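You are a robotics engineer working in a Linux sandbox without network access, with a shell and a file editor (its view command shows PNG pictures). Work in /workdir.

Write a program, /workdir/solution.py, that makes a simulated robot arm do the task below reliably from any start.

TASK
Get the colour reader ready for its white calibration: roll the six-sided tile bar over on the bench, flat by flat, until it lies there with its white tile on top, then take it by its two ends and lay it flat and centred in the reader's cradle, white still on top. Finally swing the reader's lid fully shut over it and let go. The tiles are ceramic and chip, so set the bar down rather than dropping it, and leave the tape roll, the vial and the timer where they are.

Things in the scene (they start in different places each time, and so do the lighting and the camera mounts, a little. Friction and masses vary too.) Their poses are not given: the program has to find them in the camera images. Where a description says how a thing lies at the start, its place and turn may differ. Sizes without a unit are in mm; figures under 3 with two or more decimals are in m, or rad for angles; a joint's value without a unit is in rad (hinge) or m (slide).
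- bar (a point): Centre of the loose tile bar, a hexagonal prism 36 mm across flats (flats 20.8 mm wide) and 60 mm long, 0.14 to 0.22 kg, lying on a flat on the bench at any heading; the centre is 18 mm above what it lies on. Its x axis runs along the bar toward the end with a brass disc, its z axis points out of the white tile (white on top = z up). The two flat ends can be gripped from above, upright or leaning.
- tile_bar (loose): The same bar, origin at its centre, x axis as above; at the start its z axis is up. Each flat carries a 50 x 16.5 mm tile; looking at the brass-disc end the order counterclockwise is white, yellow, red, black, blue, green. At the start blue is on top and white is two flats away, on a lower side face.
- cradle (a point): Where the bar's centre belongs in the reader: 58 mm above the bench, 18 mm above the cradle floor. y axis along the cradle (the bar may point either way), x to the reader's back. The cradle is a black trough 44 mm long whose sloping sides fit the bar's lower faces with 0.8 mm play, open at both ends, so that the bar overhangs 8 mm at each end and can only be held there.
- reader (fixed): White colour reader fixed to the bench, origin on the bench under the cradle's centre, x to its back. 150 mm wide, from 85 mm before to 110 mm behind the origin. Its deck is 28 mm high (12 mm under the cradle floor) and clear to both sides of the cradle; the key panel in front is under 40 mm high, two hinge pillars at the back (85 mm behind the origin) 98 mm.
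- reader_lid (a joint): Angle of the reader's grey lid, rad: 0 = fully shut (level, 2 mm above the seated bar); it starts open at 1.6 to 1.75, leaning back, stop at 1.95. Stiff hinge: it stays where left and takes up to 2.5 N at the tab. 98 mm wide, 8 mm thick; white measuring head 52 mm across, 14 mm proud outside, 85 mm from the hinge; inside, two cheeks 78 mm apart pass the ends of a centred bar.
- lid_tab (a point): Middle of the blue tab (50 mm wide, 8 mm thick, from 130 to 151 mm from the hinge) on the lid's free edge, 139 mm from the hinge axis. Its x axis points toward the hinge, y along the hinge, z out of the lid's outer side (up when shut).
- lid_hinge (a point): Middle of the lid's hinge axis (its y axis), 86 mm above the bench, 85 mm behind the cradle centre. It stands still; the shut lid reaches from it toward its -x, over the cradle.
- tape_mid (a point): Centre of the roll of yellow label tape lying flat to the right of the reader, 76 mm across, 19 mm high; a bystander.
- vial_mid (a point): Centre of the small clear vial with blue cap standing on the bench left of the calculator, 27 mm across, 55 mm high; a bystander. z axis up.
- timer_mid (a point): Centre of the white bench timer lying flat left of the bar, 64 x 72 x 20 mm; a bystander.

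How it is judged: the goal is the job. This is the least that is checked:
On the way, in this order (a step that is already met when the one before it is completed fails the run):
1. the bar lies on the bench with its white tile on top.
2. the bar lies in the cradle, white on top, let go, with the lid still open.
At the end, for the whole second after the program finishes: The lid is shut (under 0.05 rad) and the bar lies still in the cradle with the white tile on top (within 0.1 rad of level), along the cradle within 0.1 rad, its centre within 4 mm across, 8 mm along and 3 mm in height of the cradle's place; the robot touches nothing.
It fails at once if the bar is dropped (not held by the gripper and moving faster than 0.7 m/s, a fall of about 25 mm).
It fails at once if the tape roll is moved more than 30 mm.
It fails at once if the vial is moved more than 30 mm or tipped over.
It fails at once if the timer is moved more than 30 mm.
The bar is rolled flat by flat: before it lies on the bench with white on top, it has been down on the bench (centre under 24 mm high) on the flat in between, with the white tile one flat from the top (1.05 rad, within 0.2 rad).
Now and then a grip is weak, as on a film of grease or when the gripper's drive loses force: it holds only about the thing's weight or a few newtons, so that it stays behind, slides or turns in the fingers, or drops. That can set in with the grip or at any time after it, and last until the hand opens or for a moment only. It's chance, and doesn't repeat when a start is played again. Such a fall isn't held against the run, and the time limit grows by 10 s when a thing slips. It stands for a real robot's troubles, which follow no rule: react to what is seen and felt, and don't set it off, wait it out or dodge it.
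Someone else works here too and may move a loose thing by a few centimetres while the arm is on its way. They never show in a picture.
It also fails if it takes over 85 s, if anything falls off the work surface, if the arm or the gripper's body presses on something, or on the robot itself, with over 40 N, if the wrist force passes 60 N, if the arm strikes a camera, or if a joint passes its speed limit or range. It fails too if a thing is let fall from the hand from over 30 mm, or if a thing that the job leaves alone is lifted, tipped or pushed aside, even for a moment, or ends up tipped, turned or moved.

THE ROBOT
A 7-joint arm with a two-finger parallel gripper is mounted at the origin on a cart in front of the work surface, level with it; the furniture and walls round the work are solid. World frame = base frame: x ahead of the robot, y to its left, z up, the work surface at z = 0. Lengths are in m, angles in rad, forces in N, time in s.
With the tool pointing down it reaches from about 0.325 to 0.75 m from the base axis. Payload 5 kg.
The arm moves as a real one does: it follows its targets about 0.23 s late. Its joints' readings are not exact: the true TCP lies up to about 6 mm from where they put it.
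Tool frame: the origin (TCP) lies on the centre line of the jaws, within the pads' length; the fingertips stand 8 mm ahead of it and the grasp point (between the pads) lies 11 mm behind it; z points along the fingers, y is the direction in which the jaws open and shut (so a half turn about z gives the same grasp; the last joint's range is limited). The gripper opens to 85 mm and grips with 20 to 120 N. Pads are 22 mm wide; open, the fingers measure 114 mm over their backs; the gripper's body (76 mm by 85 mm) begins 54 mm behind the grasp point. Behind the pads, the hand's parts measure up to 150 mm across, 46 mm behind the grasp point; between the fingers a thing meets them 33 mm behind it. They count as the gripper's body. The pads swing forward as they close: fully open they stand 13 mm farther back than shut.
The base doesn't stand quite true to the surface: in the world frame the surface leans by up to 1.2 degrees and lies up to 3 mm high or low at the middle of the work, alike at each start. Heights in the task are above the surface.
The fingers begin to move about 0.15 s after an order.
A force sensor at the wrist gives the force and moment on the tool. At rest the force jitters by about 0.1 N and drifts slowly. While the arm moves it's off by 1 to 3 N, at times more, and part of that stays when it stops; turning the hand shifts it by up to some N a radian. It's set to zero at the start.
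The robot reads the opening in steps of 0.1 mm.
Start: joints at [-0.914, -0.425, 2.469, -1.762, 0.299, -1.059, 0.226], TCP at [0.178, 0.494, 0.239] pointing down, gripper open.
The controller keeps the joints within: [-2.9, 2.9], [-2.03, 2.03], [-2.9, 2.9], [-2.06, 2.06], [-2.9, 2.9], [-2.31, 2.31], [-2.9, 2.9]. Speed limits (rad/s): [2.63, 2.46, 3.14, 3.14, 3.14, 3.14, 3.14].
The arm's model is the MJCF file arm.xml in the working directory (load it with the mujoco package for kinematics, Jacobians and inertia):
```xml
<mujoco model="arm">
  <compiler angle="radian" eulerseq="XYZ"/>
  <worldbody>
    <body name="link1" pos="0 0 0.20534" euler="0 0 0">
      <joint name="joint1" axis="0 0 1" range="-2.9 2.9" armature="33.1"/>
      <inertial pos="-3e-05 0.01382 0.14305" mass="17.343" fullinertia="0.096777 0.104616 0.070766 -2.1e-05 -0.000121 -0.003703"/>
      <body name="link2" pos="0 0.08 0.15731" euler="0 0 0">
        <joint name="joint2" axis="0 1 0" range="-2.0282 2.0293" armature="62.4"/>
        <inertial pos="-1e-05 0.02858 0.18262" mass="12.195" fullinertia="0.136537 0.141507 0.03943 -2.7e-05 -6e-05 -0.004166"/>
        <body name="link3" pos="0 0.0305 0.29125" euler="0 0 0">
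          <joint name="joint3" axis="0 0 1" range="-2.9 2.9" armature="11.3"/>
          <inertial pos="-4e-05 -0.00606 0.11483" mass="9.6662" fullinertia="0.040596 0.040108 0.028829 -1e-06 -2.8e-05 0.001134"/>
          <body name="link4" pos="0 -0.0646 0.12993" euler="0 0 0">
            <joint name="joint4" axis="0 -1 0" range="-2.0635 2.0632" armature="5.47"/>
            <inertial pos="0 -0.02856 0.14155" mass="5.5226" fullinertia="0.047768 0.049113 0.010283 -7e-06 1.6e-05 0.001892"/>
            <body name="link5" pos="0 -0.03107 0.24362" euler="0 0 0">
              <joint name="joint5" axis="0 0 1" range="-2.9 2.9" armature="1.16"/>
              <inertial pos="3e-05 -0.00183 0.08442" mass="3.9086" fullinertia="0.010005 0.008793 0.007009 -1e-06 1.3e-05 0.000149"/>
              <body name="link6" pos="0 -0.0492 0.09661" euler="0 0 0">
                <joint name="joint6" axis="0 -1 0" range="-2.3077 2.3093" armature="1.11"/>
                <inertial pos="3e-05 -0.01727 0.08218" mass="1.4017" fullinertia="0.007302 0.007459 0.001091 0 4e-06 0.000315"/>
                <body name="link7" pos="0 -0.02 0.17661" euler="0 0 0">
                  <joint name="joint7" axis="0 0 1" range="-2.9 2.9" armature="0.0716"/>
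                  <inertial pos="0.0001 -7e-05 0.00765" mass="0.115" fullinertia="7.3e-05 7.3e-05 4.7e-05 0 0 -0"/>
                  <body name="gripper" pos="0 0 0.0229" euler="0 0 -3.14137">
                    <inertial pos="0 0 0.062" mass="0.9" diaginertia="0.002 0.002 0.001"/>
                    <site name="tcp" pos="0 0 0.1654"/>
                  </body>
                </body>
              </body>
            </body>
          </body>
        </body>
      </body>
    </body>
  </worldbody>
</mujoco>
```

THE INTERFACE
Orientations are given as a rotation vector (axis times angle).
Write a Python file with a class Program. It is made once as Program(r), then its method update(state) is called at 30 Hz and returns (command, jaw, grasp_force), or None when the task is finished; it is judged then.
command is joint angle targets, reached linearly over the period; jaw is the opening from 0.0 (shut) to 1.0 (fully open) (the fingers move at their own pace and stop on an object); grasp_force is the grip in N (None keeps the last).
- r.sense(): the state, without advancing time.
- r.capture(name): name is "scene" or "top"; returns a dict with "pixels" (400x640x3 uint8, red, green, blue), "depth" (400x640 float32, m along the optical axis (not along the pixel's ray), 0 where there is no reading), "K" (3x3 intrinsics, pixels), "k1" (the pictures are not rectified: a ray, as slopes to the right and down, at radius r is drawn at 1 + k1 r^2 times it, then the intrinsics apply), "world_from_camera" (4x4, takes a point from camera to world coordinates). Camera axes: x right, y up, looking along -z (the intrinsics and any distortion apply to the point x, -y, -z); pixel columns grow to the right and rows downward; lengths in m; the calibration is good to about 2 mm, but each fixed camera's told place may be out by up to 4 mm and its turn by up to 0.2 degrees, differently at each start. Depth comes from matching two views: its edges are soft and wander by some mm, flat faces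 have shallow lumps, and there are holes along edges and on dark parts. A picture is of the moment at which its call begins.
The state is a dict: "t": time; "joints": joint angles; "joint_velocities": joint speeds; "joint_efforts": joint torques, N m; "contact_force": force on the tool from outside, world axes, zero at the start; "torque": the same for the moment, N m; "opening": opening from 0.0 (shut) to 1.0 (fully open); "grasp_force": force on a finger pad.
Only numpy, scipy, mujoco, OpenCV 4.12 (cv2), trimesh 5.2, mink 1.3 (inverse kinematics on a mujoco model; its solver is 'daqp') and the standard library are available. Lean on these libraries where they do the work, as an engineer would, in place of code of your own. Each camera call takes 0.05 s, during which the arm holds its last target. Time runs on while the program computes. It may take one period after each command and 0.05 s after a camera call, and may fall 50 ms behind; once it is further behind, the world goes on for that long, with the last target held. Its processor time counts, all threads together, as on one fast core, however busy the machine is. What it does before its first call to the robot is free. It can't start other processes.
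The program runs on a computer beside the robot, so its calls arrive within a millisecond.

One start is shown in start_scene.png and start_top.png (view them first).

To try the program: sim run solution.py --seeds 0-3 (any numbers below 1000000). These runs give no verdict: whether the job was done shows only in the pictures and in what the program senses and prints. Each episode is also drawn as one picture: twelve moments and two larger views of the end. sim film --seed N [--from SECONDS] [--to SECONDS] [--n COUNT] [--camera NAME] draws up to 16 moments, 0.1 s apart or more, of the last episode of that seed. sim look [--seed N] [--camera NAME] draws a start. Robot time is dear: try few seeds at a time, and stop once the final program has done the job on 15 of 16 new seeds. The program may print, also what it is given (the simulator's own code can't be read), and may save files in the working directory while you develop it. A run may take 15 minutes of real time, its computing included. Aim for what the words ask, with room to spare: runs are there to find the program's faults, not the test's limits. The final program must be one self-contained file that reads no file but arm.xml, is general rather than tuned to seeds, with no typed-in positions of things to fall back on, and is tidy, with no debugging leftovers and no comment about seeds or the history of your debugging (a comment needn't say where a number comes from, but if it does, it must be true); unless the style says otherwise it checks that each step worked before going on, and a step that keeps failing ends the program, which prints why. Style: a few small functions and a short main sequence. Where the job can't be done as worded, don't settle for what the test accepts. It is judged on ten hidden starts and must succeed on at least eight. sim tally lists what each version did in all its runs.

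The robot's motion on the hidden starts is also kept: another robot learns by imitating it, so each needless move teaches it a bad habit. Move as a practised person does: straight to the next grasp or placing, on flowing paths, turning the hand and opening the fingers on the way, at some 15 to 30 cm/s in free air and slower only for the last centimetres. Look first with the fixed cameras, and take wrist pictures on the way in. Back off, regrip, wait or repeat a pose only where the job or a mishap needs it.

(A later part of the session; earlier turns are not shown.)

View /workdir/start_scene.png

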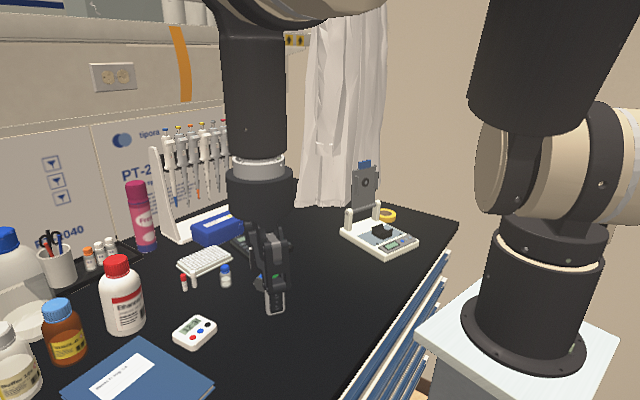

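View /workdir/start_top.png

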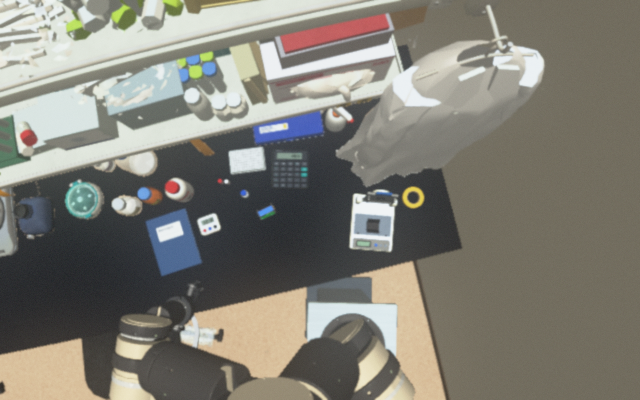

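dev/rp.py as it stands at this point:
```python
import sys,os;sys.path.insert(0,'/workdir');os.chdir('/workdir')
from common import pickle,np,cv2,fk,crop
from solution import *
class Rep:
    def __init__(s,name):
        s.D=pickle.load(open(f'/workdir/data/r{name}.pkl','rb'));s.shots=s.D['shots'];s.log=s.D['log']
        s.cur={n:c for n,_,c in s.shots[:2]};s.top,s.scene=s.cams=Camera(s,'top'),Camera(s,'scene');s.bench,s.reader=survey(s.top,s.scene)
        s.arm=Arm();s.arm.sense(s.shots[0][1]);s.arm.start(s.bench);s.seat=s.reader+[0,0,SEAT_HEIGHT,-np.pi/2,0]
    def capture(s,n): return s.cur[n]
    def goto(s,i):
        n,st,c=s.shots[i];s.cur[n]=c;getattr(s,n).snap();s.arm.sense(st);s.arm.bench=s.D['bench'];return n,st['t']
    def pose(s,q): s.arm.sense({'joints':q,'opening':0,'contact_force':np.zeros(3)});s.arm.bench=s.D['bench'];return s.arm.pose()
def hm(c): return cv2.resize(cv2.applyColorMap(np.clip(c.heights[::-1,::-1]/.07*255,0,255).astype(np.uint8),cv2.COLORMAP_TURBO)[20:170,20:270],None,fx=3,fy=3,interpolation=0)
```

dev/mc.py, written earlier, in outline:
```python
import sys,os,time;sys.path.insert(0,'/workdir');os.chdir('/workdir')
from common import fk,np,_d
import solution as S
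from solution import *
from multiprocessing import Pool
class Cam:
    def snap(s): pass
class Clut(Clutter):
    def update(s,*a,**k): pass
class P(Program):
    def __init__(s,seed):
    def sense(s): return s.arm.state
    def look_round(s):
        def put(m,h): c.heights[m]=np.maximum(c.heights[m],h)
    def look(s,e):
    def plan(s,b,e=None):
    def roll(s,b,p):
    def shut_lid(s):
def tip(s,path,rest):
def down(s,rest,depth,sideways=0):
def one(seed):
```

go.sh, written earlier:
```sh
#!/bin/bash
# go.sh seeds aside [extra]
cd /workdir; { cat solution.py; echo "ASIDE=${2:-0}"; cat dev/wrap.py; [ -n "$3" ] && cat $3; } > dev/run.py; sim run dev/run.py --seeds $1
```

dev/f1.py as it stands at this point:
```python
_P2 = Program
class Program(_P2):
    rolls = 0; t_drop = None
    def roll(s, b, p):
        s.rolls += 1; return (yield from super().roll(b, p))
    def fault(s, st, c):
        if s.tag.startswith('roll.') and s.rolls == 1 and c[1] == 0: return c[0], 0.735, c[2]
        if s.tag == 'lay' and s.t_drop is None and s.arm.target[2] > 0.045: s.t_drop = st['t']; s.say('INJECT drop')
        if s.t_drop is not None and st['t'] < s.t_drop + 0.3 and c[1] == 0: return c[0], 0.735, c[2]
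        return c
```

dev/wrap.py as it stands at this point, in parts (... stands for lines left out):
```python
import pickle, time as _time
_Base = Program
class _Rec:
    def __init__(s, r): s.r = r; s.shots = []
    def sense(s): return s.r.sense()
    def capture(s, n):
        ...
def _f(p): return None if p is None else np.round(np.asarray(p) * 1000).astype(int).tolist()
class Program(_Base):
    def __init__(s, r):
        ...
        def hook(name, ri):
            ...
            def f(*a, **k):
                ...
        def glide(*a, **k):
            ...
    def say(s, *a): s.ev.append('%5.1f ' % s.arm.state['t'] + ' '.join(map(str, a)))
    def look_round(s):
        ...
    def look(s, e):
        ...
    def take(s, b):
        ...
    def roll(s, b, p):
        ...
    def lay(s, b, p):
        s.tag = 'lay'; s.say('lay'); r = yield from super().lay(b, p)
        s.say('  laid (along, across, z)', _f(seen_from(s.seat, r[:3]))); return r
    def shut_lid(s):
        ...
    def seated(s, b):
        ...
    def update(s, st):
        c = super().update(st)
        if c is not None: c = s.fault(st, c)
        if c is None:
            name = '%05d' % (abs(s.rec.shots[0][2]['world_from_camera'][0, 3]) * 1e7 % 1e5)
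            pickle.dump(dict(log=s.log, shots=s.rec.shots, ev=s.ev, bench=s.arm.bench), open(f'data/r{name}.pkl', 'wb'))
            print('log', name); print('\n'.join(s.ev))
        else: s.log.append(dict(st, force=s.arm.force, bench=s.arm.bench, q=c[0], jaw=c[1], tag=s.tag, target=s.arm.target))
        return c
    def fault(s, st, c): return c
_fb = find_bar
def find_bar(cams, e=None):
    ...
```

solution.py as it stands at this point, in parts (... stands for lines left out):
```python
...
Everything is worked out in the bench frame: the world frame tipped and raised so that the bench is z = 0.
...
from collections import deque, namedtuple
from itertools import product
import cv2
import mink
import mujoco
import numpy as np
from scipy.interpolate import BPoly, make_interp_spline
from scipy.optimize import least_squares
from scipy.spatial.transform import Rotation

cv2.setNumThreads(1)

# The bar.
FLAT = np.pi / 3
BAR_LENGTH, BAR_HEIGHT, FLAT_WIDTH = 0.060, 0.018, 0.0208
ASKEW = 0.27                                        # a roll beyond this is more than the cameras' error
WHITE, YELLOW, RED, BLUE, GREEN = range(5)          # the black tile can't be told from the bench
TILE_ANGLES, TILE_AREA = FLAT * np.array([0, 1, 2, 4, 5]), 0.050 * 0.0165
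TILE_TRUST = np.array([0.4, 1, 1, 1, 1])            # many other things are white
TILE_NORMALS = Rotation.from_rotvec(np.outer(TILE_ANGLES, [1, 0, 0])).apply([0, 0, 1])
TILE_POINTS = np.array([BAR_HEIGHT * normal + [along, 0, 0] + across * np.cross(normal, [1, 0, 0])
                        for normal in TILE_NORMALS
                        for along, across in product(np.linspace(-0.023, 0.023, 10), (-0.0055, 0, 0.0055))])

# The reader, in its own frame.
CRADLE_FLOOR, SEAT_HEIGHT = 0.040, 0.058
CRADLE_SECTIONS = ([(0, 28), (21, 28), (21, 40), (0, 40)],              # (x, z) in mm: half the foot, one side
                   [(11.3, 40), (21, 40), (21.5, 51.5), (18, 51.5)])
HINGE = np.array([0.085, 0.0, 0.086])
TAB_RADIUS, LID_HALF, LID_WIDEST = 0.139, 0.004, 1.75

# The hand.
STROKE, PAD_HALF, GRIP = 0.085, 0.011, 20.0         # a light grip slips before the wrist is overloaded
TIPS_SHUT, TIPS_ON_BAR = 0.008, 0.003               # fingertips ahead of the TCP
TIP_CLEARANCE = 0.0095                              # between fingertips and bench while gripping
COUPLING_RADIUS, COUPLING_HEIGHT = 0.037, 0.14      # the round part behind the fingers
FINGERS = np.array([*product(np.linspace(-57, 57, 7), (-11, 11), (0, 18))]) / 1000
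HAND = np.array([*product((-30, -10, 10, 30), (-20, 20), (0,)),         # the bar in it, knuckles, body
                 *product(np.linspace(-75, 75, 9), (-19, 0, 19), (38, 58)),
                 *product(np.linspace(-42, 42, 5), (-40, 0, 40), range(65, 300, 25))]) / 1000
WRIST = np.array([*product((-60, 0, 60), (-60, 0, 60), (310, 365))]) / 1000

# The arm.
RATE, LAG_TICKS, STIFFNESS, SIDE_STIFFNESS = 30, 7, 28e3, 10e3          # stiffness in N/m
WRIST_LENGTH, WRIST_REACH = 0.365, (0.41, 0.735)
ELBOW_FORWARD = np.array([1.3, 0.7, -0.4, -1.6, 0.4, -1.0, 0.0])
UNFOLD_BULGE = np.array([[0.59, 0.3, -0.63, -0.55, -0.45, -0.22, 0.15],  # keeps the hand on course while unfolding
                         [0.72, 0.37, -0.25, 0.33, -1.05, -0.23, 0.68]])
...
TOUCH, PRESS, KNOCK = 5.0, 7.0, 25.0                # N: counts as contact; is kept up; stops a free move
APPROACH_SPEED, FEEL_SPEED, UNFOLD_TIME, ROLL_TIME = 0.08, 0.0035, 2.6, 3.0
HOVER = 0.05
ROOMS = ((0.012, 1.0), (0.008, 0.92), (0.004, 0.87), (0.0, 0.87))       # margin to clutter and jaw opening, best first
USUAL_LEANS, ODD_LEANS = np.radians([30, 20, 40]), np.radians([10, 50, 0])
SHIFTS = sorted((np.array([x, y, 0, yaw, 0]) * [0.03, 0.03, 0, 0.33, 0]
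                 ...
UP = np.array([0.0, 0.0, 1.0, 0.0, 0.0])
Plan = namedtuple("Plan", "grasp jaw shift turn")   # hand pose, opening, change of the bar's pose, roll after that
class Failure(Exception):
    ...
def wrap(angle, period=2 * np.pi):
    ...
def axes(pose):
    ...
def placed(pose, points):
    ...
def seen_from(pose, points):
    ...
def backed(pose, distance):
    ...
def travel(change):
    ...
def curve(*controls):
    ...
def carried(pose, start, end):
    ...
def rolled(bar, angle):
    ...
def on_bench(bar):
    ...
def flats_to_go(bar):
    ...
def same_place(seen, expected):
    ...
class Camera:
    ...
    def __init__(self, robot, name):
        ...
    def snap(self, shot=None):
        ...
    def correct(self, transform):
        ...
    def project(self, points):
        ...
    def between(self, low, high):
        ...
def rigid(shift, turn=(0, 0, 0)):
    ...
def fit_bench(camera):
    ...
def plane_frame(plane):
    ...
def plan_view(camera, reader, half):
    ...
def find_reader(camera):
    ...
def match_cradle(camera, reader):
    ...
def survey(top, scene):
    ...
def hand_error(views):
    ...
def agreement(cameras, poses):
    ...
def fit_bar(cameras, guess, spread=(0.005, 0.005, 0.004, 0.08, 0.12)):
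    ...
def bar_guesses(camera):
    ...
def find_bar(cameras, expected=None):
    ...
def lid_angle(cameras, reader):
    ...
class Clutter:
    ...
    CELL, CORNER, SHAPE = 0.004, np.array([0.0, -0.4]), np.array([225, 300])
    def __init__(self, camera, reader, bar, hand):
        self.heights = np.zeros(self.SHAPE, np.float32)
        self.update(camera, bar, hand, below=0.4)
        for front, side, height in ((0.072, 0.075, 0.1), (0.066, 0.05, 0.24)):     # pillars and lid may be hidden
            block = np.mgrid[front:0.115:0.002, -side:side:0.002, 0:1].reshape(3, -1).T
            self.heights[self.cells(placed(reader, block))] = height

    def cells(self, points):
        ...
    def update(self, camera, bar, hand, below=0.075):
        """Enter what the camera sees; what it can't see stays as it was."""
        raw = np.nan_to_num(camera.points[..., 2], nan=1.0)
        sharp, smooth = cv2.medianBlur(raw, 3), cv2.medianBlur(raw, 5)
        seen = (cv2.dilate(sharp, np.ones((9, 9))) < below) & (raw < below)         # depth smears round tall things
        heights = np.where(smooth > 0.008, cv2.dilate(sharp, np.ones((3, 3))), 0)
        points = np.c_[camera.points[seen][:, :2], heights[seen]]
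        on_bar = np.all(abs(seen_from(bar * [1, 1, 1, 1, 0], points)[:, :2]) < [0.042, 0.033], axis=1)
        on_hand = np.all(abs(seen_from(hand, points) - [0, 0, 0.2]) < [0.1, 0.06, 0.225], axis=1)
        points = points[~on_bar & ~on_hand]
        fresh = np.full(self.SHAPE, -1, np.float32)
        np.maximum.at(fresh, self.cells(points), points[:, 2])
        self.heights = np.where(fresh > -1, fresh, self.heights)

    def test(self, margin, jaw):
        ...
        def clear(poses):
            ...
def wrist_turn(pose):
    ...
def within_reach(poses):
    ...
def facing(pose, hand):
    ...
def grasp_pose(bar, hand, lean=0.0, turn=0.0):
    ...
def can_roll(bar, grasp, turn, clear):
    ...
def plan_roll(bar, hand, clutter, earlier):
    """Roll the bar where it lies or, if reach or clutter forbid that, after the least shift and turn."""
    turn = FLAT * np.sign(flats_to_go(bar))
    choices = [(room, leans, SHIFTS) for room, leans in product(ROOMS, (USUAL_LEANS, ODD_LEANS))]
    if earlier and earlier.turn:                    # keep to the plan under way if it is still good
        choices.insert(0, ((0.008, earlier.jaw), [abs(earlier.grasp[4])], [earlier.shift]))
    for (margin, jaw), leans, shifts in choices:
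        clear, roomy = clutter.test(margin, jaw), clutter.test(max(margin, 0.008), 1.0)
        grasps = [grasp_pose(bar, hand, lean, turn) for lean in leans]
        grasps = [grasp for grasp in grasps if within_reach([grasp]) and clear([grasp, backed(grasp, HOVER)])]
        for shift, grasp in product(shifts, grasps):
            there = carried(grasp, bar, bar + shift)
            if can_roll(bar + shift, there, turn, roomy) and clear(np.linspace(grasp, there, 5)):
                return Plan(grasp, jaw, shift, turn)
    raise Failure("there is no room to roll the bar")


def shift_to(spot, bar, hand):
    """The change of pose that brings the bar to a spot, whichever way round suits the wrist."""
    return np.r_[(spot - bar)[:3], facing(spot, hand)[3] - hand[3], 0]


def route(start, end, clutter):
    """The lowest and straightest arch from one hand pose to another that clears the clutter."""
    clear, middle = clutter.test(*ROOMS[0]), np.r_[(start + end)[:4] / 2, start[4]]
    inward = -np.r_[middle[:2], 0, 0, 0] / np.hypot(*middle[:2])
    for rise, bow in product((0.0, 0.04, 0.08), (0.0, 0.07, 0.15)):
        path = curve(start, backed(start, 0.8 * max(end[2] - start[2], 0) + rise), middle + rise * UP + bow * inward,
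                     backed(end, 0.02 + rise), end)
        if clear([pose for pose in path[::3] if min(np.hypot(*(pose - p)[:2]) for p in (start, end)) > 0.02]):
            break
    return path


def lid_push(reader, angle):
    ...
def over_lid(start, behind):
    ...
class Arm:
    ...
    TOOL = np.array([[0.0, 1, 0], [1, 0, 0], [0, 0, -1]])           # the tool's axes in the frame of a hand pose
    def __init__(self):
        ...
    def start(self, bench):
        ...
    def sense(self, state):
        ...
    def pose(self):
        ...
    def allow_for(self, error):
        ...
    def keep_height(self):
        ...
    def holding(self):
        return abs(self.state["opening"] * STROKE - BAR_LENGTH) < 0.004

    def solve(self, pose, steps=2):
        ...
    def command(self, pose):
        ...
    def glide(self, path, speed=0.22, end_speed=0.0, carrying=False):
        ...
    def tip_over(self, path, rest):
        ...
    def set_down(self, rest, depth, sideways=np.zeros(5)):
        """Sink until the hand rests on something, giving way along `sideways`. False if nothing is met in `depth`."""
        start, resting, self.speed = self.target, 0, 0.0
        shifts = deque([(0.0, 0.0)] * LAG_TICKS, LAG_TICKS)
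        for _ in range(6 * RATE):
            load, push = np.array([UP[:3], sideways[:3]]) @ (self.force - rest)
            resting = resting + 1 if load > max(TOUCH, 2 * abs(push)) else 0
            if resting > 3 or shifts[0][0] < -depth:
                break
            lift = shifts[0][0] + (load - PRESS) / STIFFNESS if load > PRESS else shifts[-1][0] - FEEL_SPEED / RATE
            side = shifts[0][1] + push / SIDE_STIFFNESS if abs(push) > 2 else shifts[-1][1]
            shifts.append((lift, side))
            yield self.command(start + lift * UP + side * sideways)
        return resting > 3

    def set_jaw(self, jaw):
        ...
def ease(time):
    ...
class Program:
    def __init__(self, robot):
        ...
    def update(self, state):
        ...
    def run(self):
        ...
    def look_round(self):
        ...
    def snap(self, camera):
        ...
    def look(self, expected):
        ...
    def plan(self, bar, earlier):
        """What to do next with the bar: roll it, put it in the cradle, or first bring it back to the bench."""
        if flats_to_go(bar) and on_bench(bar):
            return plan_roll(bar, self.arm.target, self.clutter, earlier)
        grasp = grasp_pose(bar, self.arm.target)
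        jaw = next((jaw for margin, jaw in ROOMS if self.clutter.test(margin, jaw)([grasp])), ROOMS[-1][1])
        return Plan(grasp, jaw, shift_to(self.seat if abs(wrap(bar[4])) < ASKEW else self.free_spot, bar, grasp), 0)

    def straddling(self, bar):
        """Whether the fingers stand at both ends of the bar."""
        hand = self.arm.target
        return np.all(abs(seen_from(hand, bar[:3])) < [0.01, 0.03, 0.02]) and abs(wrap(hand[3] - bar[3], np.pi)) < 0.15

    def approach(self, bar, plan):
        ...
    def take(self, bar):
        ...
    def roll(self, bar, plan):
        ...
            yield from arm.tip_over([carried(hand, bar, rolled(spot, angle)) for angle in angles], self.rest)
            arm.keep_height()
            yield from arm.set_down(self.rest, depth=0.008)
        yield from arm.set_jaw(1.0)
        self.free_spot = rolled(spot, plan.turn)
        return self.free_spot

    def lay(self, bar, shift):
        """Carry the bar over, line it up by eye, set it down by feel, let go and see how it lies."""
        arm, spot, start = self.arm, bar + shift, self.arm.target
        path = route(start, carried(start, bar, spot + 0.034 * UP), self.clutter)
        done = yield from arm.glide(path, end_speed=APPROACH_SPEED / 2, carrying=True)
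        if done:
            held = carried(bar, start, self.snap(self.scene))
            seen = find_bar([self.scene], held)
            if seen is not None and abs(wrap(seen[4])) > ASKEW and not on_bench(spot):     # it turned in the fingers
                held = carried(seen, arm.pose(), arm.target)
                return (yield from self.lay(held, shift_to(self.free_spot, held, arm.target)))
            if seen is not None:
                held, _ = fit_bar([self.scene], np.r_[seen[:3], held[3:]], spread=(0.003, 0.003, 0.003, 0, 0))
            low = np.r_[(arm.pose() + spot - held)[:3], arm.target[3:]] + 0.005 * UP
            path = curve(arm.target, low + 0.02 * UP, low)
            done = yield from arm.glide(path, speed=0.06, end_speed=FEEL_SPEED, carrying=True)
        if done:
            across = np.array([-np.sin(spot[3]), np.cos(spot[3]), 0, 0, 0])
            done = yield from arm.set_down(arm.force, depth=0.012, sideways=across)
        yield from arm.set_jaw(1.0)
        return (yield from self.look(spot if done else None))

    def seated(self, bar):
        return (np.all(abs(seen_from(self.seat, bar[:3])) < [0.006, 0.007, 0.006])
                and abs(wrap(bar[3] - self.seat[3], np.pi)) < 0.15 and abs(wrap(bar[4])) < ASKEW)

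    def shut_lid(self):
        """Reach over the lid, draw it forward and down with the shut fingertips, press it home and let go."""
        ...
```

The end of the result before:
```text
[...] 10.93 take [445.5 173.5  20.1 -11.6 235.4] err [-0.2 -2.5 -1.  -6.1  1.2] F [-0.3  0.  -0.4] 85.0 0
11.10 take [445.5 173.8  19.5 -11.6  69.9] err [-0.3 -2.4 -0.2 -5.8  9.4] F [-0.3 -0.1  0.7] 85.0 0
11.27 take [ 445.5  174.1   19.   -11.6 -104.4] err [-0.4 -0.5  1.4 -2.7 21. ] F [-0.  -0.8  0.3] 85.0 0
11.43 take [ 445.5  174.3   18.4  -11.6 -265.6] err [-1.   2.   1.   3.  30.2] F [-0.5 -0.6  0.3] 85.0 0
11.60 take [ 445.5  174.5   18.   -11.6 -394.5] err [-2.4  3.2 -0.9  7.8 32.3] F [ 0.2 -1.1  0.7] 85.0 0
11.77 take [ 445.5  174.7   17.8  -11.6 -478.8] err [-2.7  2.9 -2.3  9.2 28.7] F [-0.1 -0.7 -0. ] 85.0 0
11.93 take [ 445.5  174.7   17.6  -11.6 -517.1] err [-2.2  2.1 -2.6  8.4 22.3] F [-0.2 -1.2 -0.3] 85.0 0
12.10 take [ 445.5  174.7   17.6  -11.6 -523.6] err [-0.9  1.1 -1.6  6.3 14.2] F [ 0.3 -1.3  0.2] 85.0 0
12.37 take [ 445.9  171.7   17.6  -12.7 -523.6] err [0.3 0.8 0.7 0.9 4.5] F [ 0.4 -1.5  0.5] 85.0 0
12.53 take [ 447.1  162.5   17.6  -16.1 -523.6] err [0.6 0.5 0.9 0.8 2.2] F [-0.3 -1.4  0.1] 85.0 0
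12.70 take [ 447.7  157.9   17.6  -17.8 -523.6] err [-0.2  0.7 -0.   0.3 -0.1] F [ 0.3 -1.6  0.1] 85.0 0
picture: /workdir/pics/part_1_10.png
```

```bash
cd /workdir/dev && cat > d10.py <<'E'
import pickle,glob,numpy as np
for f in sorted(glob.glob('/workdir/data/r*.pkl')):
    L=pickle.load(open(f,'rb'))['log'];t=np.array([l['t'] for l in L]);g=np.array([l['grasp_force'] for l in L]);o=np.array([l['opening'] for l in L])*85;j=np.array([l['jaw'] for l in L])
    h=(j==0)&(abs(o-59.5)<1.2);e=np.flatnonzero(np.diff(np.r_[0,h,0]));out=[]
    for a,b in zip(e[::2],e[1::2]):
        if b-a<8: continue
        w=np.flatnonzero(g[a+1:b]<17)
        out.append('%s %.1f-%.1f min %.0f'%(L[a+3]['tag'],t[a],t[b-1],g[a+1:b].min())+(' WEAK +%.1f..+%.1f'%(w[0]/30,w[-1]/30) if len(w)>2 else ''))
    print(f[-9:-4],' | '.join(out))
E
python d10.py
```

```text
11758 
14778 roll 4.9-8.6 min 18 | roll.feel 12.0-14.8 min 21 | lay 16.8-21.6 min 15
15874 roll 4.3-8.4 min 19 | roll.feel 11.2-13.9 min 8 WEAK +0.2..+0.9 | lay 15.8-20.5 min 21
48739 roll 4.3-8.9 min 20 | roll.feel 11.5-14.6 min 21 | lay 16.5-21.6 min 21
49520 roll 4.3-10.0 min 10 WEAK +0.3..+3.5 | roll.feel 13.2-16.4 min 22 | lay 18.3-22.5 min 21
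49774 roll 4.3-7.9 min 19 | roll.feel 10.7-13.4 min 19 | lay 15.6-22.7 min 22
67725 roll 4.7-8.8 min 21 | roll.feel 11.4-15.3 min 10 WEAK +0.2..+0.6 | lay 17.0-21.9 min 22
70127 roll.feel 12.7-15.3 min 22 | roll.feel 17.9-20.7 min 10 WEAK +0.3..+0.7 | lay 22.6-23.2 min 22 | lay 26.8-27.5 min 7 WEAK +0.2..+0.7 | lay 30.2-35.1 min 20
72602 roll 4.2-8.3 min 19 | roll.feel 11.1-13.8 min 20 | lay 16.6-21.8 min 21
85413 roll 4.3-10.3 min 20 | roll.feel 13.1-15.8 min 20 | lay 17.7-24.6 min 22
87638 
99972 roll 4.2-8.7 min 20 | roll.feel 11.8-14.5 min 21 | lay 16.4-21.2 min 22
```

```bash
cd /workdir/dev && cat > d11.py <<'E'
from rp import *
np.set_printoptions(precision=3,suppress=True,linewidth=170)
ims=[];R=[]
for nm in '14778 15874 48739 49520 49774 67725 70127 72602 85413 99972'.split():
    r=Rep(nm);sc=[i for i,s in enumerate(r.shots) if s[0]=='scene' and i>1]
    lay=[l['t'] for l in r.log if l['tag'].startswith('lay')][-1]
    k=max(i for i in sc if r.shots[i][1]['t']<lay+.3);o=[]
    h=[i for i in sc if i<k][-1]
    for i,dz in((h,None),(k,0)):
        if r.shots[i-1][0]=='top': r.goto(i-1)
        r.goto(i);cams=[r.scene]
        hand=r.arm.pose();g=r.seat+[0,0,0 if dz==0 else hand[2]-.0525,0,0]
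        b,sc_=max((fit_bar(cams,g+[0,0,0,y,0]) for y in(0,np.pi)),key=lambda f:f[1]);sg=np.sign(np.cos(b[3]-r.seat[3]))
        b2=fit_bar(cams,np.r_[b[:3],r.seat[3]+(sg<0)*np.pi,0],(.004,.004,.003,0,.12))[0]
        b3=fit_bar(cams,np.r_[g[:3],r.seat[3]+(sg<0)*np.pi,0],(0,.004,0,0,.12))[0]
        o+=[b[4]*sg,b2[4]*sg,b3[4]*sg]
        u,v,_=r.scene.project(b[None,:3]);u,v=int(u[0]),int(v[0]);ims.append(cv2.resize(r.scene.pixels[v-20:v+20,u-20:u+20,::-1],None,fx=6,fy=6,interpolation=cv2.INTER_CUBIC))
    print(nm,sg,np.array(o));R.append(o)
print(np.mean(R,0),np.std(R,0))
cv2.imwrite('/workdir/pics/a.png',np.vstack([np.hstack(ims[a:a+10:2]) for a in(0,1,10,11)]))
E
python d11.py
```

View /workdir/pics/a.png

```text
14778 -1.0 [ 0.084  0.032  0.266  0.003 -0.018  0.032]
15874 1.0 [ 0.04  -0.006  0.172  0.022  0.078 -0.004]
48739 1.0 [-0.022  0.019 -0.079  0.032  0.048  0.054]
49520 -1.0 [ 0.032  0.003 -0.035  0.09   0.101  0.033]
49774 -1.0 [-0.05  -0.007  0.15   0.162  0.157  0.04 ]
67725 -1.0 [0.035 0.033 0.023 0.048 0.033 0.023]
70127 1.0 [ 0.079  0.1   -0.063  0.008  0.001  0.042]
72602 1.0 [0.063 0.03  0.36  0.036 0.025 0.074]
85413 -1.0 [ 0.044  0.026 -0.033  0.04   0.066  0.058]
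99972 1.0 [-0.002  0.039 -0.327  0.046  0.06   0.022]
[0.03  0.027 0.043 0.049 0.055 0.037] [0.041 0.029 0.188 0.044 0.048 0.021]
```

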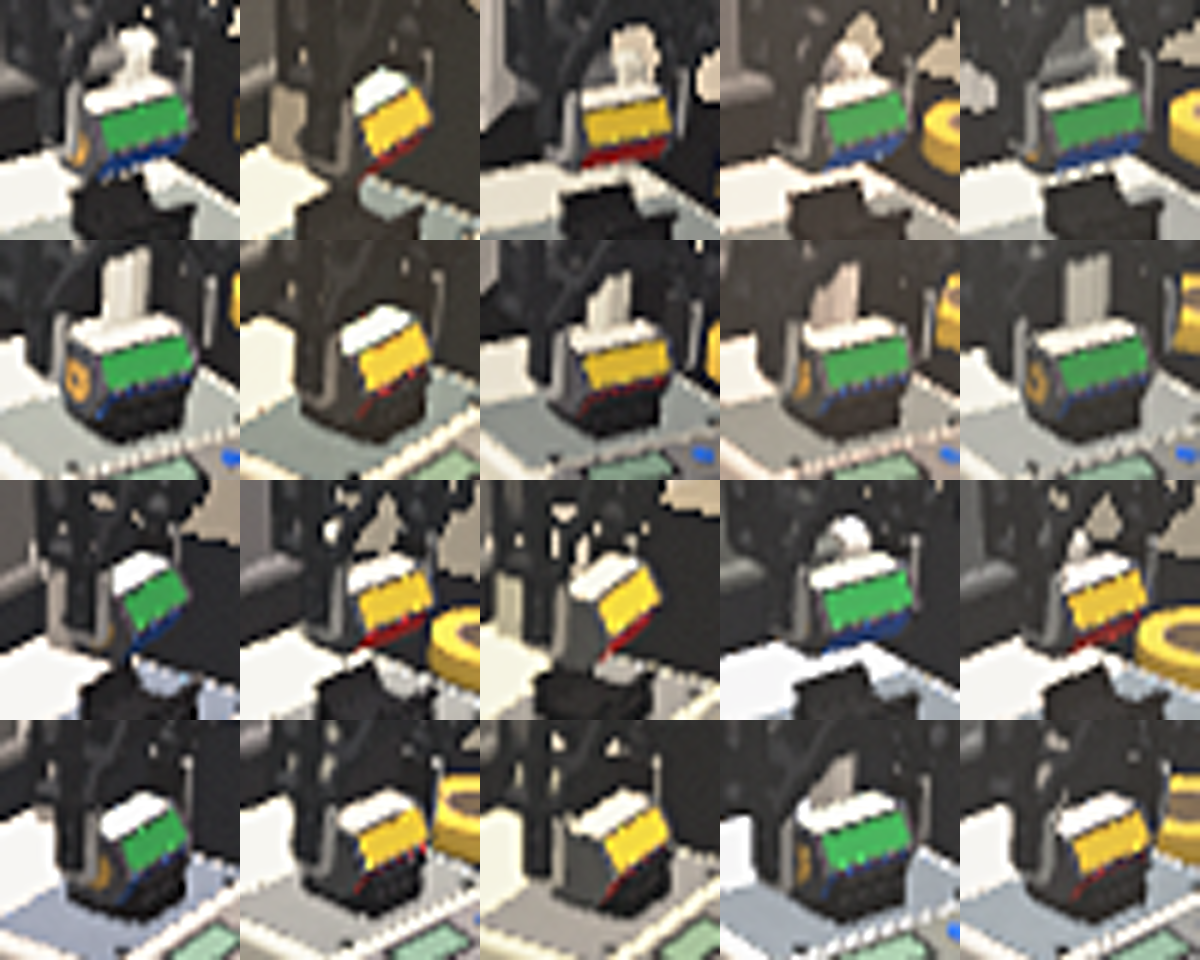

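```bash
cd /workdir && python - <<'E'
s=open('solution.py').read()
def rep(a,b):
    global s
    assert s.count(a)==1,a
    s=s.replace(a,b)
rep("ASKEW = 0.27                                        # a roll beyond this is more than the cameras' error",
    "ASKEW, TURNED = 0.22, 0.14                          # more roll than the cameras' error: lying, in the hand")
old=s[s.index("    def lay(self"):s.index("    def seated(")]
new='''    def held_bar(self, bar, gripped_at):
        """The bar in the hand as the scene camera sees it or, if it can't, as it was gripped."""
        held = carried(bar, gripped_at, self.snap(self.scene))
        seen = find_bar([self.scene], held)
        if seen is not None:                        # the pads fix its heading; the rest may have slipped
            held, _ = fit_bar([self.scene], np.r_[seen[:3], held[3], seen[4]], spread=(0.003, 0.003, 0.003, 0, 0.08))
        return carried(held, self.arm.pose(), self.arm.target)

    def lay(self, bar, shift):
        """Carry the bar over, line it up by eye, set it down by feel, let go and see how it lies."""
        arm, spot, start = self.arm, bar + shift, self.arm.target
        path = route(start, carried(start, bar, spot + 0.034 * UP), self.clutter)
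        done = yield from arm.glide(path, end_speed=APPROACH_SPEED / 2, carrying=True)
        if done:
            bar = self.held_bar(bar, start)
            if abs(wrap(bar[4])) > TURNED and not on_bench(spot):       # the bench will level it
                return (yield from self.lay(bar, shift_to(self.free_spot, bar, arm.target)))
            low = arm.target + (spot - bar) * [1, 1, 1, 0, 0] + 0.005 * UP
            path = curve(arm.target, low + 0.02 * UP, low)
            done = yield from arm.glide(path, speed=0.06, end_speed=FEEL_SPEED, carrying=True)
        if done:
            across = np.array([-np.sin(spot[3]), np.cos(spot[3]), 0, 0, 0])
            done = yield from arm.set_down(arm.force, depth=0.012, sideways=across)
        yield from arm.set_jaw(1.0)
        return (yield from self.look(spot if done else None))

'''
s=s.replace(old,new)
open('solution.py','w').write(s)
E
cd dev; cat > d12.py <<'E'
from rp import *
np.set_printoptions(precision=1,suppress=True,linewidth=170)
R=[]
for nm in '14778 15874 48739 49520 49774 67725 70127 72602 85413 99972'.split():
    r=Rep(nm);sc=[i for i,s in enumerate(r.shots) if s[0]=='scene' and i>1]
    lay=[l['t'] for l in r.log if l['tag'].startswith('lay')][-1]
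    k=max(i for i in sc if r.shots[i][1]['t']<lay+.3);h=[i for i in sc if i<k][-1];r.goto(h);cams=[r.scene]
    hand=r.arm.pose();g=r.seat+[0,0,hand[2]-.0525,0,0]
    b,_=max((fit_bar(cams,g+[0,0,0,y,0]) for y in(0,np.pi)),key=lambda f:f[1]);yaw=hand[3]+np.pi*round((b[3]-hand[3])/np.pi);sg=np.sign(np.cos(b[3]-r.seat[3]))
    a1=fit_bar(cams,np.r_[b[:3],yaw,0],(.003,.003,.003,0,0))[0];a2=fit_bar(cams,np.r_[b[:3],yaw,b[4]],(.003,.003,.003,0,.08))[0]
    end=r.pose([l for l in r.log if l['tag']=='lay.down'][-1]['joints']);truth=r.seat[:3]+hand[:3]-end[:3]
    o=np.r_[(a1[:3]-truth)*1000,(a2[:3]-truth)*1000,a2[4]*sg*1000];R.append(o);print(nm,o)
print(np.mean(R,0),np.std(R,0))
E
python d12.py
```

```text
14778 [-0.8 -0.4 -0.7 -0.6 -0.1  0.3 67.8]
15874 [-0.6 -0.1  0.3 -0.6 -0.   0.3  4.7]
48739 [-1.1  0.1  0.3 -1.3  0.   0.3  3.6]
49520 [-1.  -0.2  0.3 -1.1  0.   0.8 23.3]
49774 [-1.1  0.6  0.1 -1.   0.4  0.1  9.6]
67725 [ 0.6 -1.7 -0.4  0.6 -1.3 -0.6  0.6]
70127 [ -0.1   0.   -0.8   0.7  -1.3   0.7 135.7]
72602 [ 1.6 -2.6 -2.1  1.3 -2.1 -1.9 35.6]
85413 [ 0.1 -0.1 -7.   0.3 -0.2 -6.8 20.4]
99972 [ 0.3 -0.2 -0.4  0.7  0.2 -0.1 30.6]
[-0.2 -0.5 -1.  -0.1 -0.4 -0.7 33.2] [ 0.8  0.9  2.1  0.9  0.8  2.2 39.1]
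```

```bash
cd /workdir && python - <<'E'
s=open('solution.py').read()
def rep(a,b):
    global s
    assert s.count(a)==1,a
    s=s.replace(a,b)
rep("ASKEW, TURNED = 0.22, 0.14                          # more roll than the cameras' error: lying, in the hand",
    "ASKEW = 0.2                                         # a roll beyond this is more than the cameras' error")
rep("> TURNED and","> ASKEW and")
open('solution.py','w').write(s)
E
cat > dev/f2.py <<'E'
_P2 = Program
class Program(_P2):
    lays = 0; t_drop = None
    def lay(s, b, p):
        s.lays += 1
        if s.lays == 1:
            s.say('INJECT turn'); a = s.arm; t = a.target
            yield from a.glide(curve(t, t + .012 * UP, t + .012 * UP + [0, 0, 0, 0, .33]), speed=.12); b = b + .012 * UP; p = p - .012 * UP
        return (yield from super().lay(b, p))
    def fault(s, st, c):
        if s.tag == 'lay' and s.lays == 3 and s.t_drop is None and np.hypot(*(s.arm.target - s.seat)[:2]) < 0.012: s.t_drop = st['t']; s.say('INJECT drop')
        if s.t_drop is not None and st['t'] < s.t_drop + 0.3 and c[1] == 0: return c[0], 0.735, c[2]
        return c
E
dev/go.sh 12 0 dev/f2.py
```

```text
seed 12: stopped at 28.57 s: the force at the wrist passed 60 N (28.57 s, 0.17 s of it while the program computed)
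  peaks (forces smoothed over 0.04 s; joint_speed as a share of its limit): {'wrist_N': 62.04, 'joint_speed': 0.71}
  printed:
    held [422, 78, 95, -1795, -5] seen-exp ([5, 4, 1, 40, 337], array([ 88., 115., 108.]))
    held [425, 67, 98, -1776, 5] seen-exp ([5, 1, -27, 31, 3], array([109., 143., 142.]))
seed 12 drawn, picture: /workdir/pics/film_30_12.png
1 run
```

```bash
cd /workdir && sim film --seed 12 --from 24.8 --to 28.6 --n 16 --camera scene
```

View /workdir/pics/film_30_12.png

```text
picture: /workdir/pics/part_2_12.png
```

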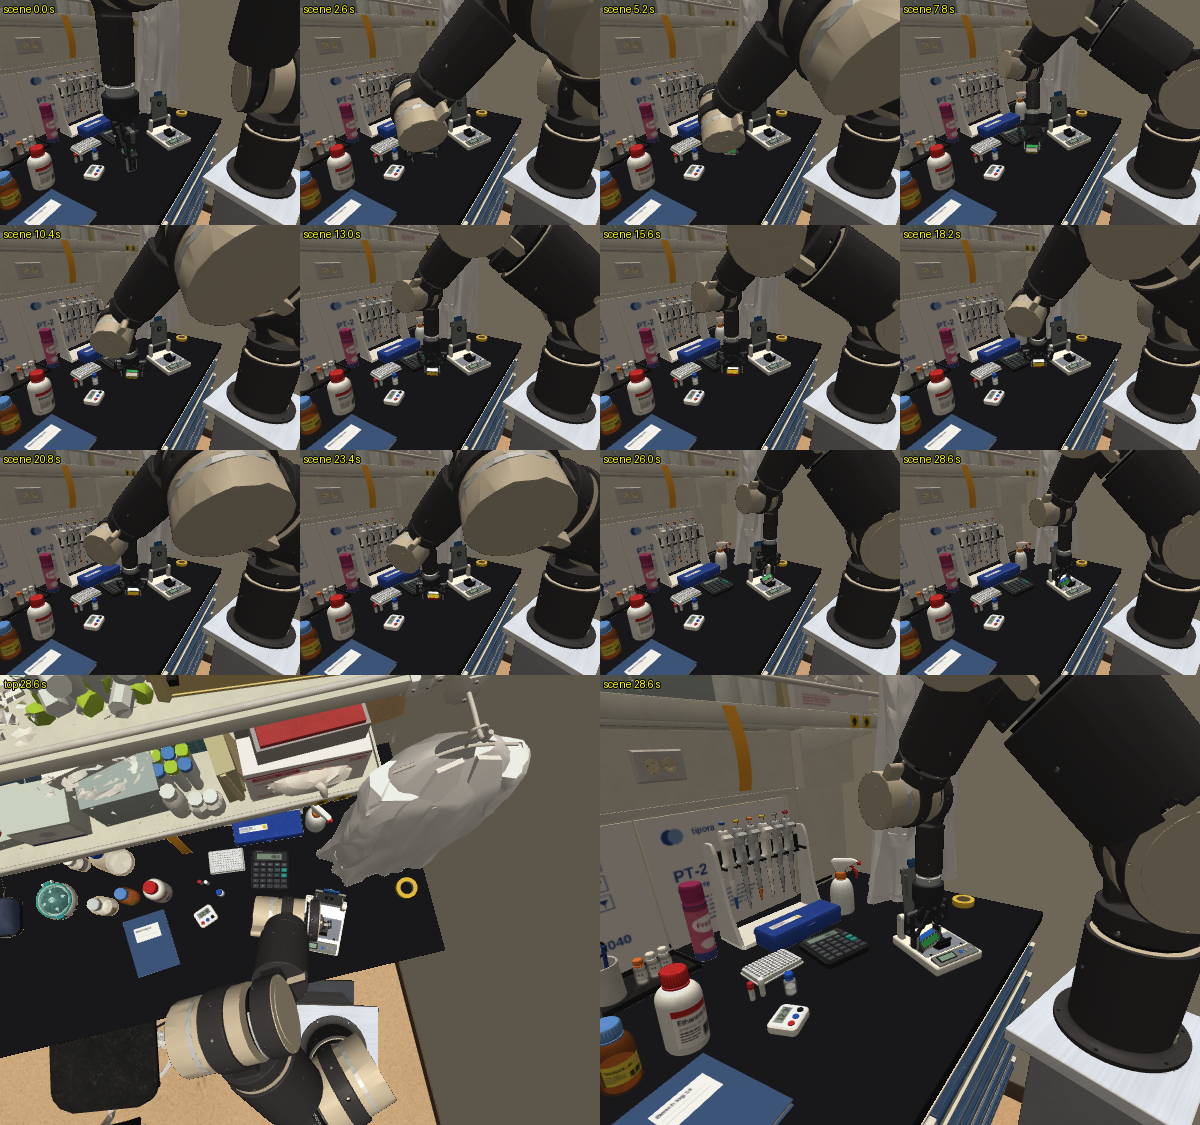

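View /workdir/pics/part_2_12.png

```bash
cd /workdir && python -c "
import cv2,numpy as np
a=cv2.imread('pics/part_2_12.png');print(a.shape)
h=a.shape[0]//4;w=a.shape[1]//4
t=[cv2.resize(a[r*h+95:r*h+155,c*w+135:c*w+205],None,fx=4,fy=4,interpolation=cv2.INTER_CUBIC) for r in range(4) for c in range(4)]
cv2.imwrite('pics/a.png',np.vstack([np.hstack(t[i:i+4]) for i in range(0,16,4)]))"
```

View /workdir/pics/a.png

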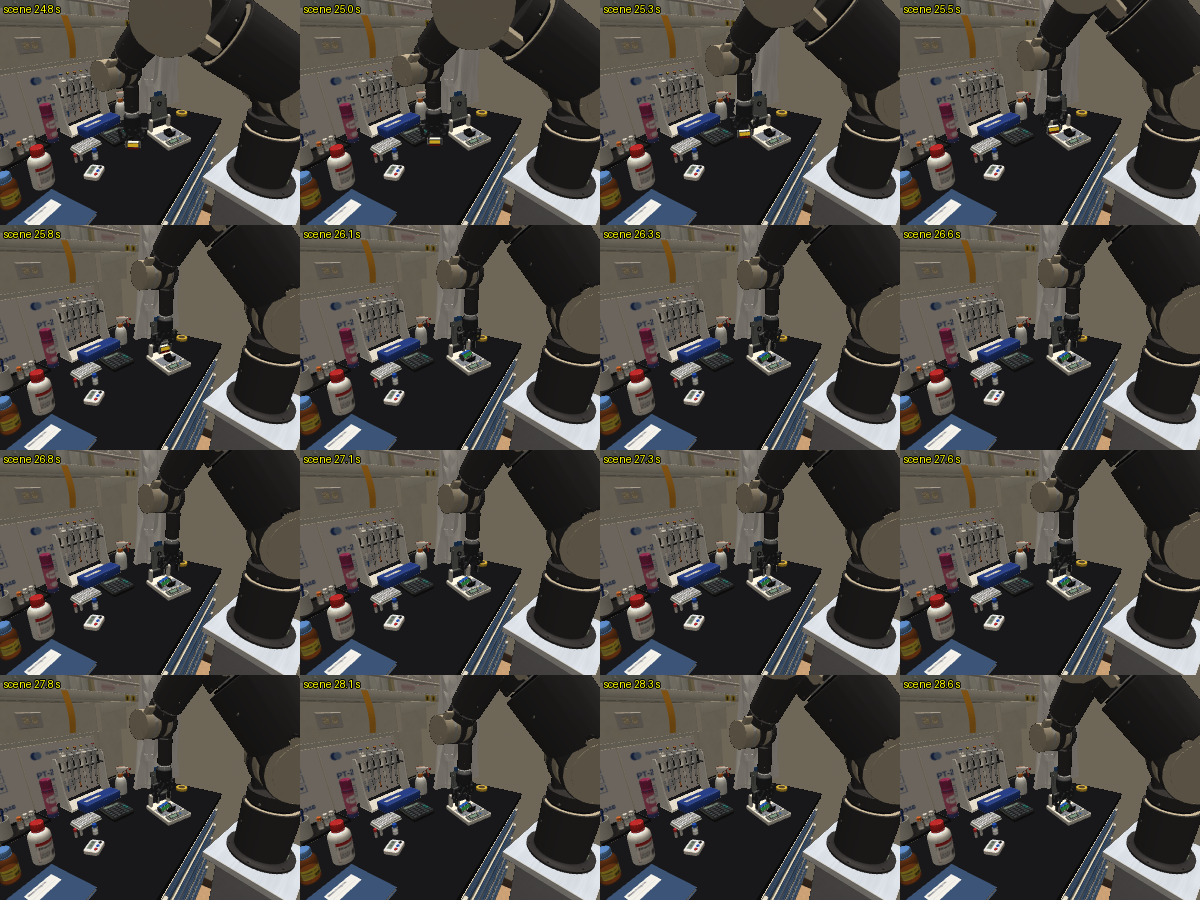

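```text
(900, 1200, 3)
```

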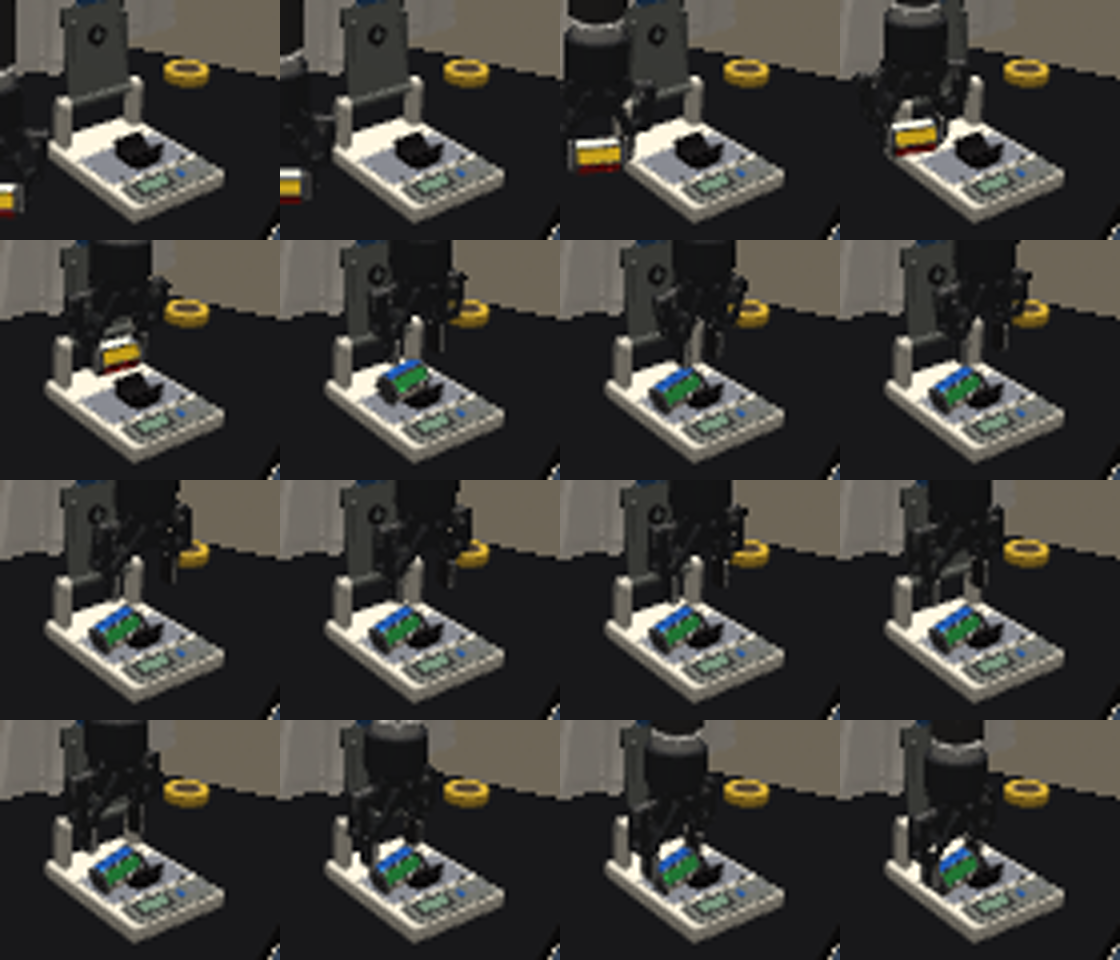

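```bash
cd /workdir && python - <<'E'
s=open('solution.py').read()
def rep(a,b):
    global s
    assert s.count(a)==1,a
    s=s.replace(a,b)
rep("""HINGE = np.array([0.085, 0.0, 0.086])
""","""READER_BLOCKS = np.array([(-85, 110, 75, 28), (-22, 22, 22, 52),        # front, back, half width, height: deck, cradle,
                          (72, 115, 75, 100), (66, 115, 50, 240)]) / 1000       # pillars, open lid
HINGE = np.array([0.085, 0.0, 0.086])
""")
rep("(-11, 11), (0, 18))]) / 1000","(-11, 11), (-3, 18))]) / 1000")
rep("""        self.heights = np.zeros(self.SHAPE, np.float32)
        self.update(camera, bar, hand, below=0.4)
        for front, side, height in ((0.072, 0.075, 0.1), (0.066, 0.05, 0.24)):     # pillars and lid may be hidden
            block = np.mgrid[front:0.115:0.002, -side:side:0.002, 0:1].reshape(3, -1).T
            self.heights[self.cells(placed(reader, block))] = height
""","""        self.heights, self.reader = np.zeros((2, *self.SHAPE), np.float32)
        for front, back, side, height in READER_BLOCKS:
            block = np.mgrid[front:back:0.002, -side:side:0.002, 0:1].reshape(3, -1).T
            self.reader[self.cells(placed(reader, block))] = height
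        self.update(camera, bar, hand, below=0.4)
""")
rep("self.heights = np.where(fresh > -1, fresh, self.heights)","self.heights = np.maximum(np.where(fresh > -1, fresh, self.heights), self.reader)")
rep('''after the least shift and turn."""''','''after the least shift and turn; else None."""''')
rep('''                return Plan(grasp, jaw, shift, turn)
    raise Failure("there is no room to roll the bar")
''','''                return Plan(grasp, jaw, shift, turn)
    return None


def plan_carry(bar, hand, clutter, seat, free_spot):
    """Carry the bar to the cradle or, if it has slipped into an awkward place, back to where it last lay free."""
    for lift, (margin, jaw) in product(np.arange(8) * 0.003, ROOMS[:-1]):
        grasp = grasp_pose(bar, hand) + lift * UP
        if clutter.test(margin, jaw)([grasp]):
            spot = seat if on_bench(bar) and not flats_to_go(bar) and lift < 0.01 else free_spot
            if np.linalg.norm((spot - bar)[:3]) < 0.02:
                raise Failure("there is no room to roll the bar or to grip it properly")
            return Plan(grasp, jaw, np.r_[(spot - bar)[:3], facing(spot, grasp)[3] - grasp[3], 0], 0)
    raise Failure("the bar lies where the fingers can't get at its ends")
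'''.replace("np.r_[(spot - bar)[:3], facing(spot, grasp)[3] - grasp[3], 0]","shift_to(spot, bar, grasp)"))
rep("def route(start, end, clutter):","def route(start, end, clutter, least_rise=0.0):")
rep("product((0.0, 0.04, 0.08), (0.0, 0.07, 0.15))","product(least_rise + np.array([0.0, 0.04, 0.08]), (0.0, 0.07, 0.15))")
old=s[s.index('        """What to do next with the bar'):s.index("    def straddling")]
rep(old,'''        """What to do next with the bar: roll it or carry it."""
        roll = flats_to_go(bar) and on_bench(bar) and plan_roll(bar, self.arm.target, self.clutter, earlier)
        return roll or plan_carry(bar, self.arm.target, self.clutter, self.seat, self.free_spot)

''')
rep('''        return abs(self.state["opening"] * STROKE - BAR_LENGTH) < 0.004''','''        """Whether the shut fingers stand on the bar's ends, which are farther apart if it lies aslant."""
        return -0.004 < self.state["opening"] * STROKE - BAR_LENGTH < 0.012''')
rep("""        path = route(start, carried(start, bar, spot + 0.034 * UP), self.clutter)
""","""        gap = 0.014 if on_bench(spot) else 0.005    # a bar on its way back to the bench may hang aslant
        path = route(start, carried(start, bar, spot + 0.034 * UP), self.clutter, 0.0 if on_bench(bar) else 0.06)
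""")
rep("* [1, 1, 1, 0, 0] + 0.005 * UP","* [1, 1, 1, 0, 0] + gap * UP")
rep("arm.set_down(arm.force, depth=0.012, sideways=across)","arm.set_down(arm.force, depth=gap + 0.007, sideways=across)")
rep("for _ in range(6 * RATE):","for _ in range(7 * RATE):")
open('solution.py','w').write(s)
w=open('dev/wrap.py').read()
w=w.replace("""        if c is None:
            name""","""        hard = np.linalg.norm(st['contact_force']) > 52 and not hasattr(s, 'dumped')
        if hard: s.dumped = 1; s.say('HARD', s.tag, st['contact_force'].round(), _f(s.arm.pose()), st['opening'] * 85)
        if c is None or hard:
            name""").replace("s.tag = 'lay'; s.say('lay');","s.tag = 'lay'; s.say('lay', _f(b), 'to', _f(b + p), 'hand', _f(s.arm.target), 'open %.1f' % (s.arm.state['opening'] * 85));")
open('dev/wrap.py','w').write(w)
E
awk 'length>120' solution.py; cd dev; OMP_NUM_THREADS=1 python mc.py 80 | head -24
```

```text
[]
T [23.73 24.13 25.53 26.24 26.94 27.37]
v [1.69 1.71 1.79 1.85 1.98 2.14]
vj [2. 2. 2. 2. 6. 6.]
vt [0.77 0.8  0.8  0.87 9.3  9.93]
acc [ 4.08  4.09  4.22  6.31 11.79 36.75]
err [0.   0.   0.02 0.03 0.06 0.07]
q7 [0.84 1.06 2.1  2.23 2.41 2.66]
q4 [1.85 1.86 1.93 1.97 2.03 2.04]
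q6 [0.   0.13 0.57 0.62 0.72 0.77]
q3 [-0.78 -0.75 -0.59 -0.56 -0.51 -0.49]
q3x [-0.27 -0.26 -0.21 -0.19 -0.15  0.29]
shift [ 0.    0.    0.   30.   30.62 42.43]
turn [-0.99 -0.66  0.    0.33  0.99  0.99]
lean [ 0. 10. 30. 30. 30. 50.]
shift2 [0.   0.   0.   0.   0.   0.33]
tp [0.   0.   0.01 0.01 0.05 0.08]
cl [ 0.    0.8  26.57 26.77 26.77 26.77]
lidc [12.41 12.41 12.41 12.41 12.41 12.41]
shelf [ 29.97  38.32  72.52  89.57 109.75 127.27]
shelfl [ 28.22  34.44  80.96 103.48 132.81 157.42]
tsh [ 1.53  1.7  19.27 20.54 21.87 23.03]
moved 0.575
{'seed': 3.0, 'done': 1.0, 'T': 25.73, 'v': 1.79, 'vj': 2.0, 'vt': 0.8, 'acc': 5.76, 'err': 0.06, 'q7': 2.2, 'q4': 2.03, 'q6': 0.52, 'q3': -0.53, 'q3x': -0.17, 'shift': 0.0, 'turn': 0.33, 'lean': 20.0, 'shift2': 0.0, 'tp': 0.01, 'cl': 0.0, 'lidc': 12.41, 'shelf': 113.95, 'shelfl': 133.2, 'tsh': 11.5}
```

```bash
cd /workdir/dev; cat > mc2.py <<'E'
from mc import *
np.set_printoptions(precision=3,suppress=True,linewidth=170)
def route(start, end, clutter, least_rise=0.):
    clear, middle = clutter.test(*ROOMS[0]), np.r_[(start + end)[:4] / 2, start[4]]
    inward = -np.r_[middle[:2], 0, 0, 0] / np.hypot(*middle[:2])
    for rise, bow in product((0.0, 0.04, 0.08), (0.0, 0.07, 0.15)):
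        path = curve(start, backed(start, 0.8 * max(end[2] - start[2], 0) + rise), middle + rise * UP + bow * inward,backed(end, 0.02 + rise), end)
        bad=[(i*3,pose) for i,pose in enumerate(path[::3]) if min(np.hypot(*(pose - p)[:2]) for p in (start, end)) > 0.02 and not clear([pose])]
        print(start,end,rise,bow,[b[0] for b in bad],bad[:1])
        if not bad: break
    return path
S.route=route
for s in map(int,sys.argv[1:]): r=one(s);print(r['cl'])
E
python mc2.py 3;OMP_NUM_THREADS=1 python mc.py 80 | tail -n +24 | cut -c1-20,225-300
```

```text
[ 0.178  0.494  0.239 -0.347 -0.   ] [ 0.443  0.195  0.066 -0.42   0.349] 0.0 0.0 [] []
[ 0.454  0.252  0.013 -0.09   0.   ] [ 0.411 -0.059  0.086 -1.402  0.   ] 0.0 0.0 [] []
0.0
{'seed': 3.0, 'done'.01, 'cl': 0.0, 'lidc': 12.41, 'shelf': 113.95, 'shelfl': 133.2, 'tsh': 11.5
{'seed': 29.0, 'done, 'cl': 6.55, 'lidc': 12.41, 'shelf': 127.27, 'shelfl': 132.79, 'tsh': 7.9}
{'seed': 32.0, 'done0.01, 'cl': 22.36, 'lidc': 12.41, 'shelf': 93.79, 'shelfl': 124.07, 'tsh': 1
{'seed': 35.0, 'done02, 'cl': 0.0, 'lidc': 12.41, 'shelf': 104.95, 'shelfl': 100.22, 'tsh': 19.8
{'seed': 36.0, 'done.01, 'cl': 0.84, 'lidc': 12.41, 'shelf': 88.64, 'shelfl': 122.75, 'tsh': 2.5
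{'seed': 44.0, 'done0.11, 'cl': 0.0, 'lidc': 12.41, 'shelf': 93.29, 'shelfl': 124.04, 'tsh': 2.4
{'seed': 56.0, 'done 0.01, 'cl': 6.1, 'lidc': 12.41, 'shelf': 81.45, 'shelfl': 59.26, 'tsh': 21.
{'seed': 61.0, 'done0.0, 'cl': 3.62, 'lidc': 12.41, 'shelf': 102.01, 'shelfl': 97.04, 'tsh': 18.
{'seed': 69.0, 'done: 0.01, 'cl': 24.23, 'lidc': 12.41, 'shelf': 43.88, 'shelfl': 79.43, 'tsh': 
{'seed': 71.0, 'done0.0, 'cl': 0.0, 'lidc': 12.41, 'shelf': 93.75, 'shelfl': 109.33, 'tsh': 11.8
```

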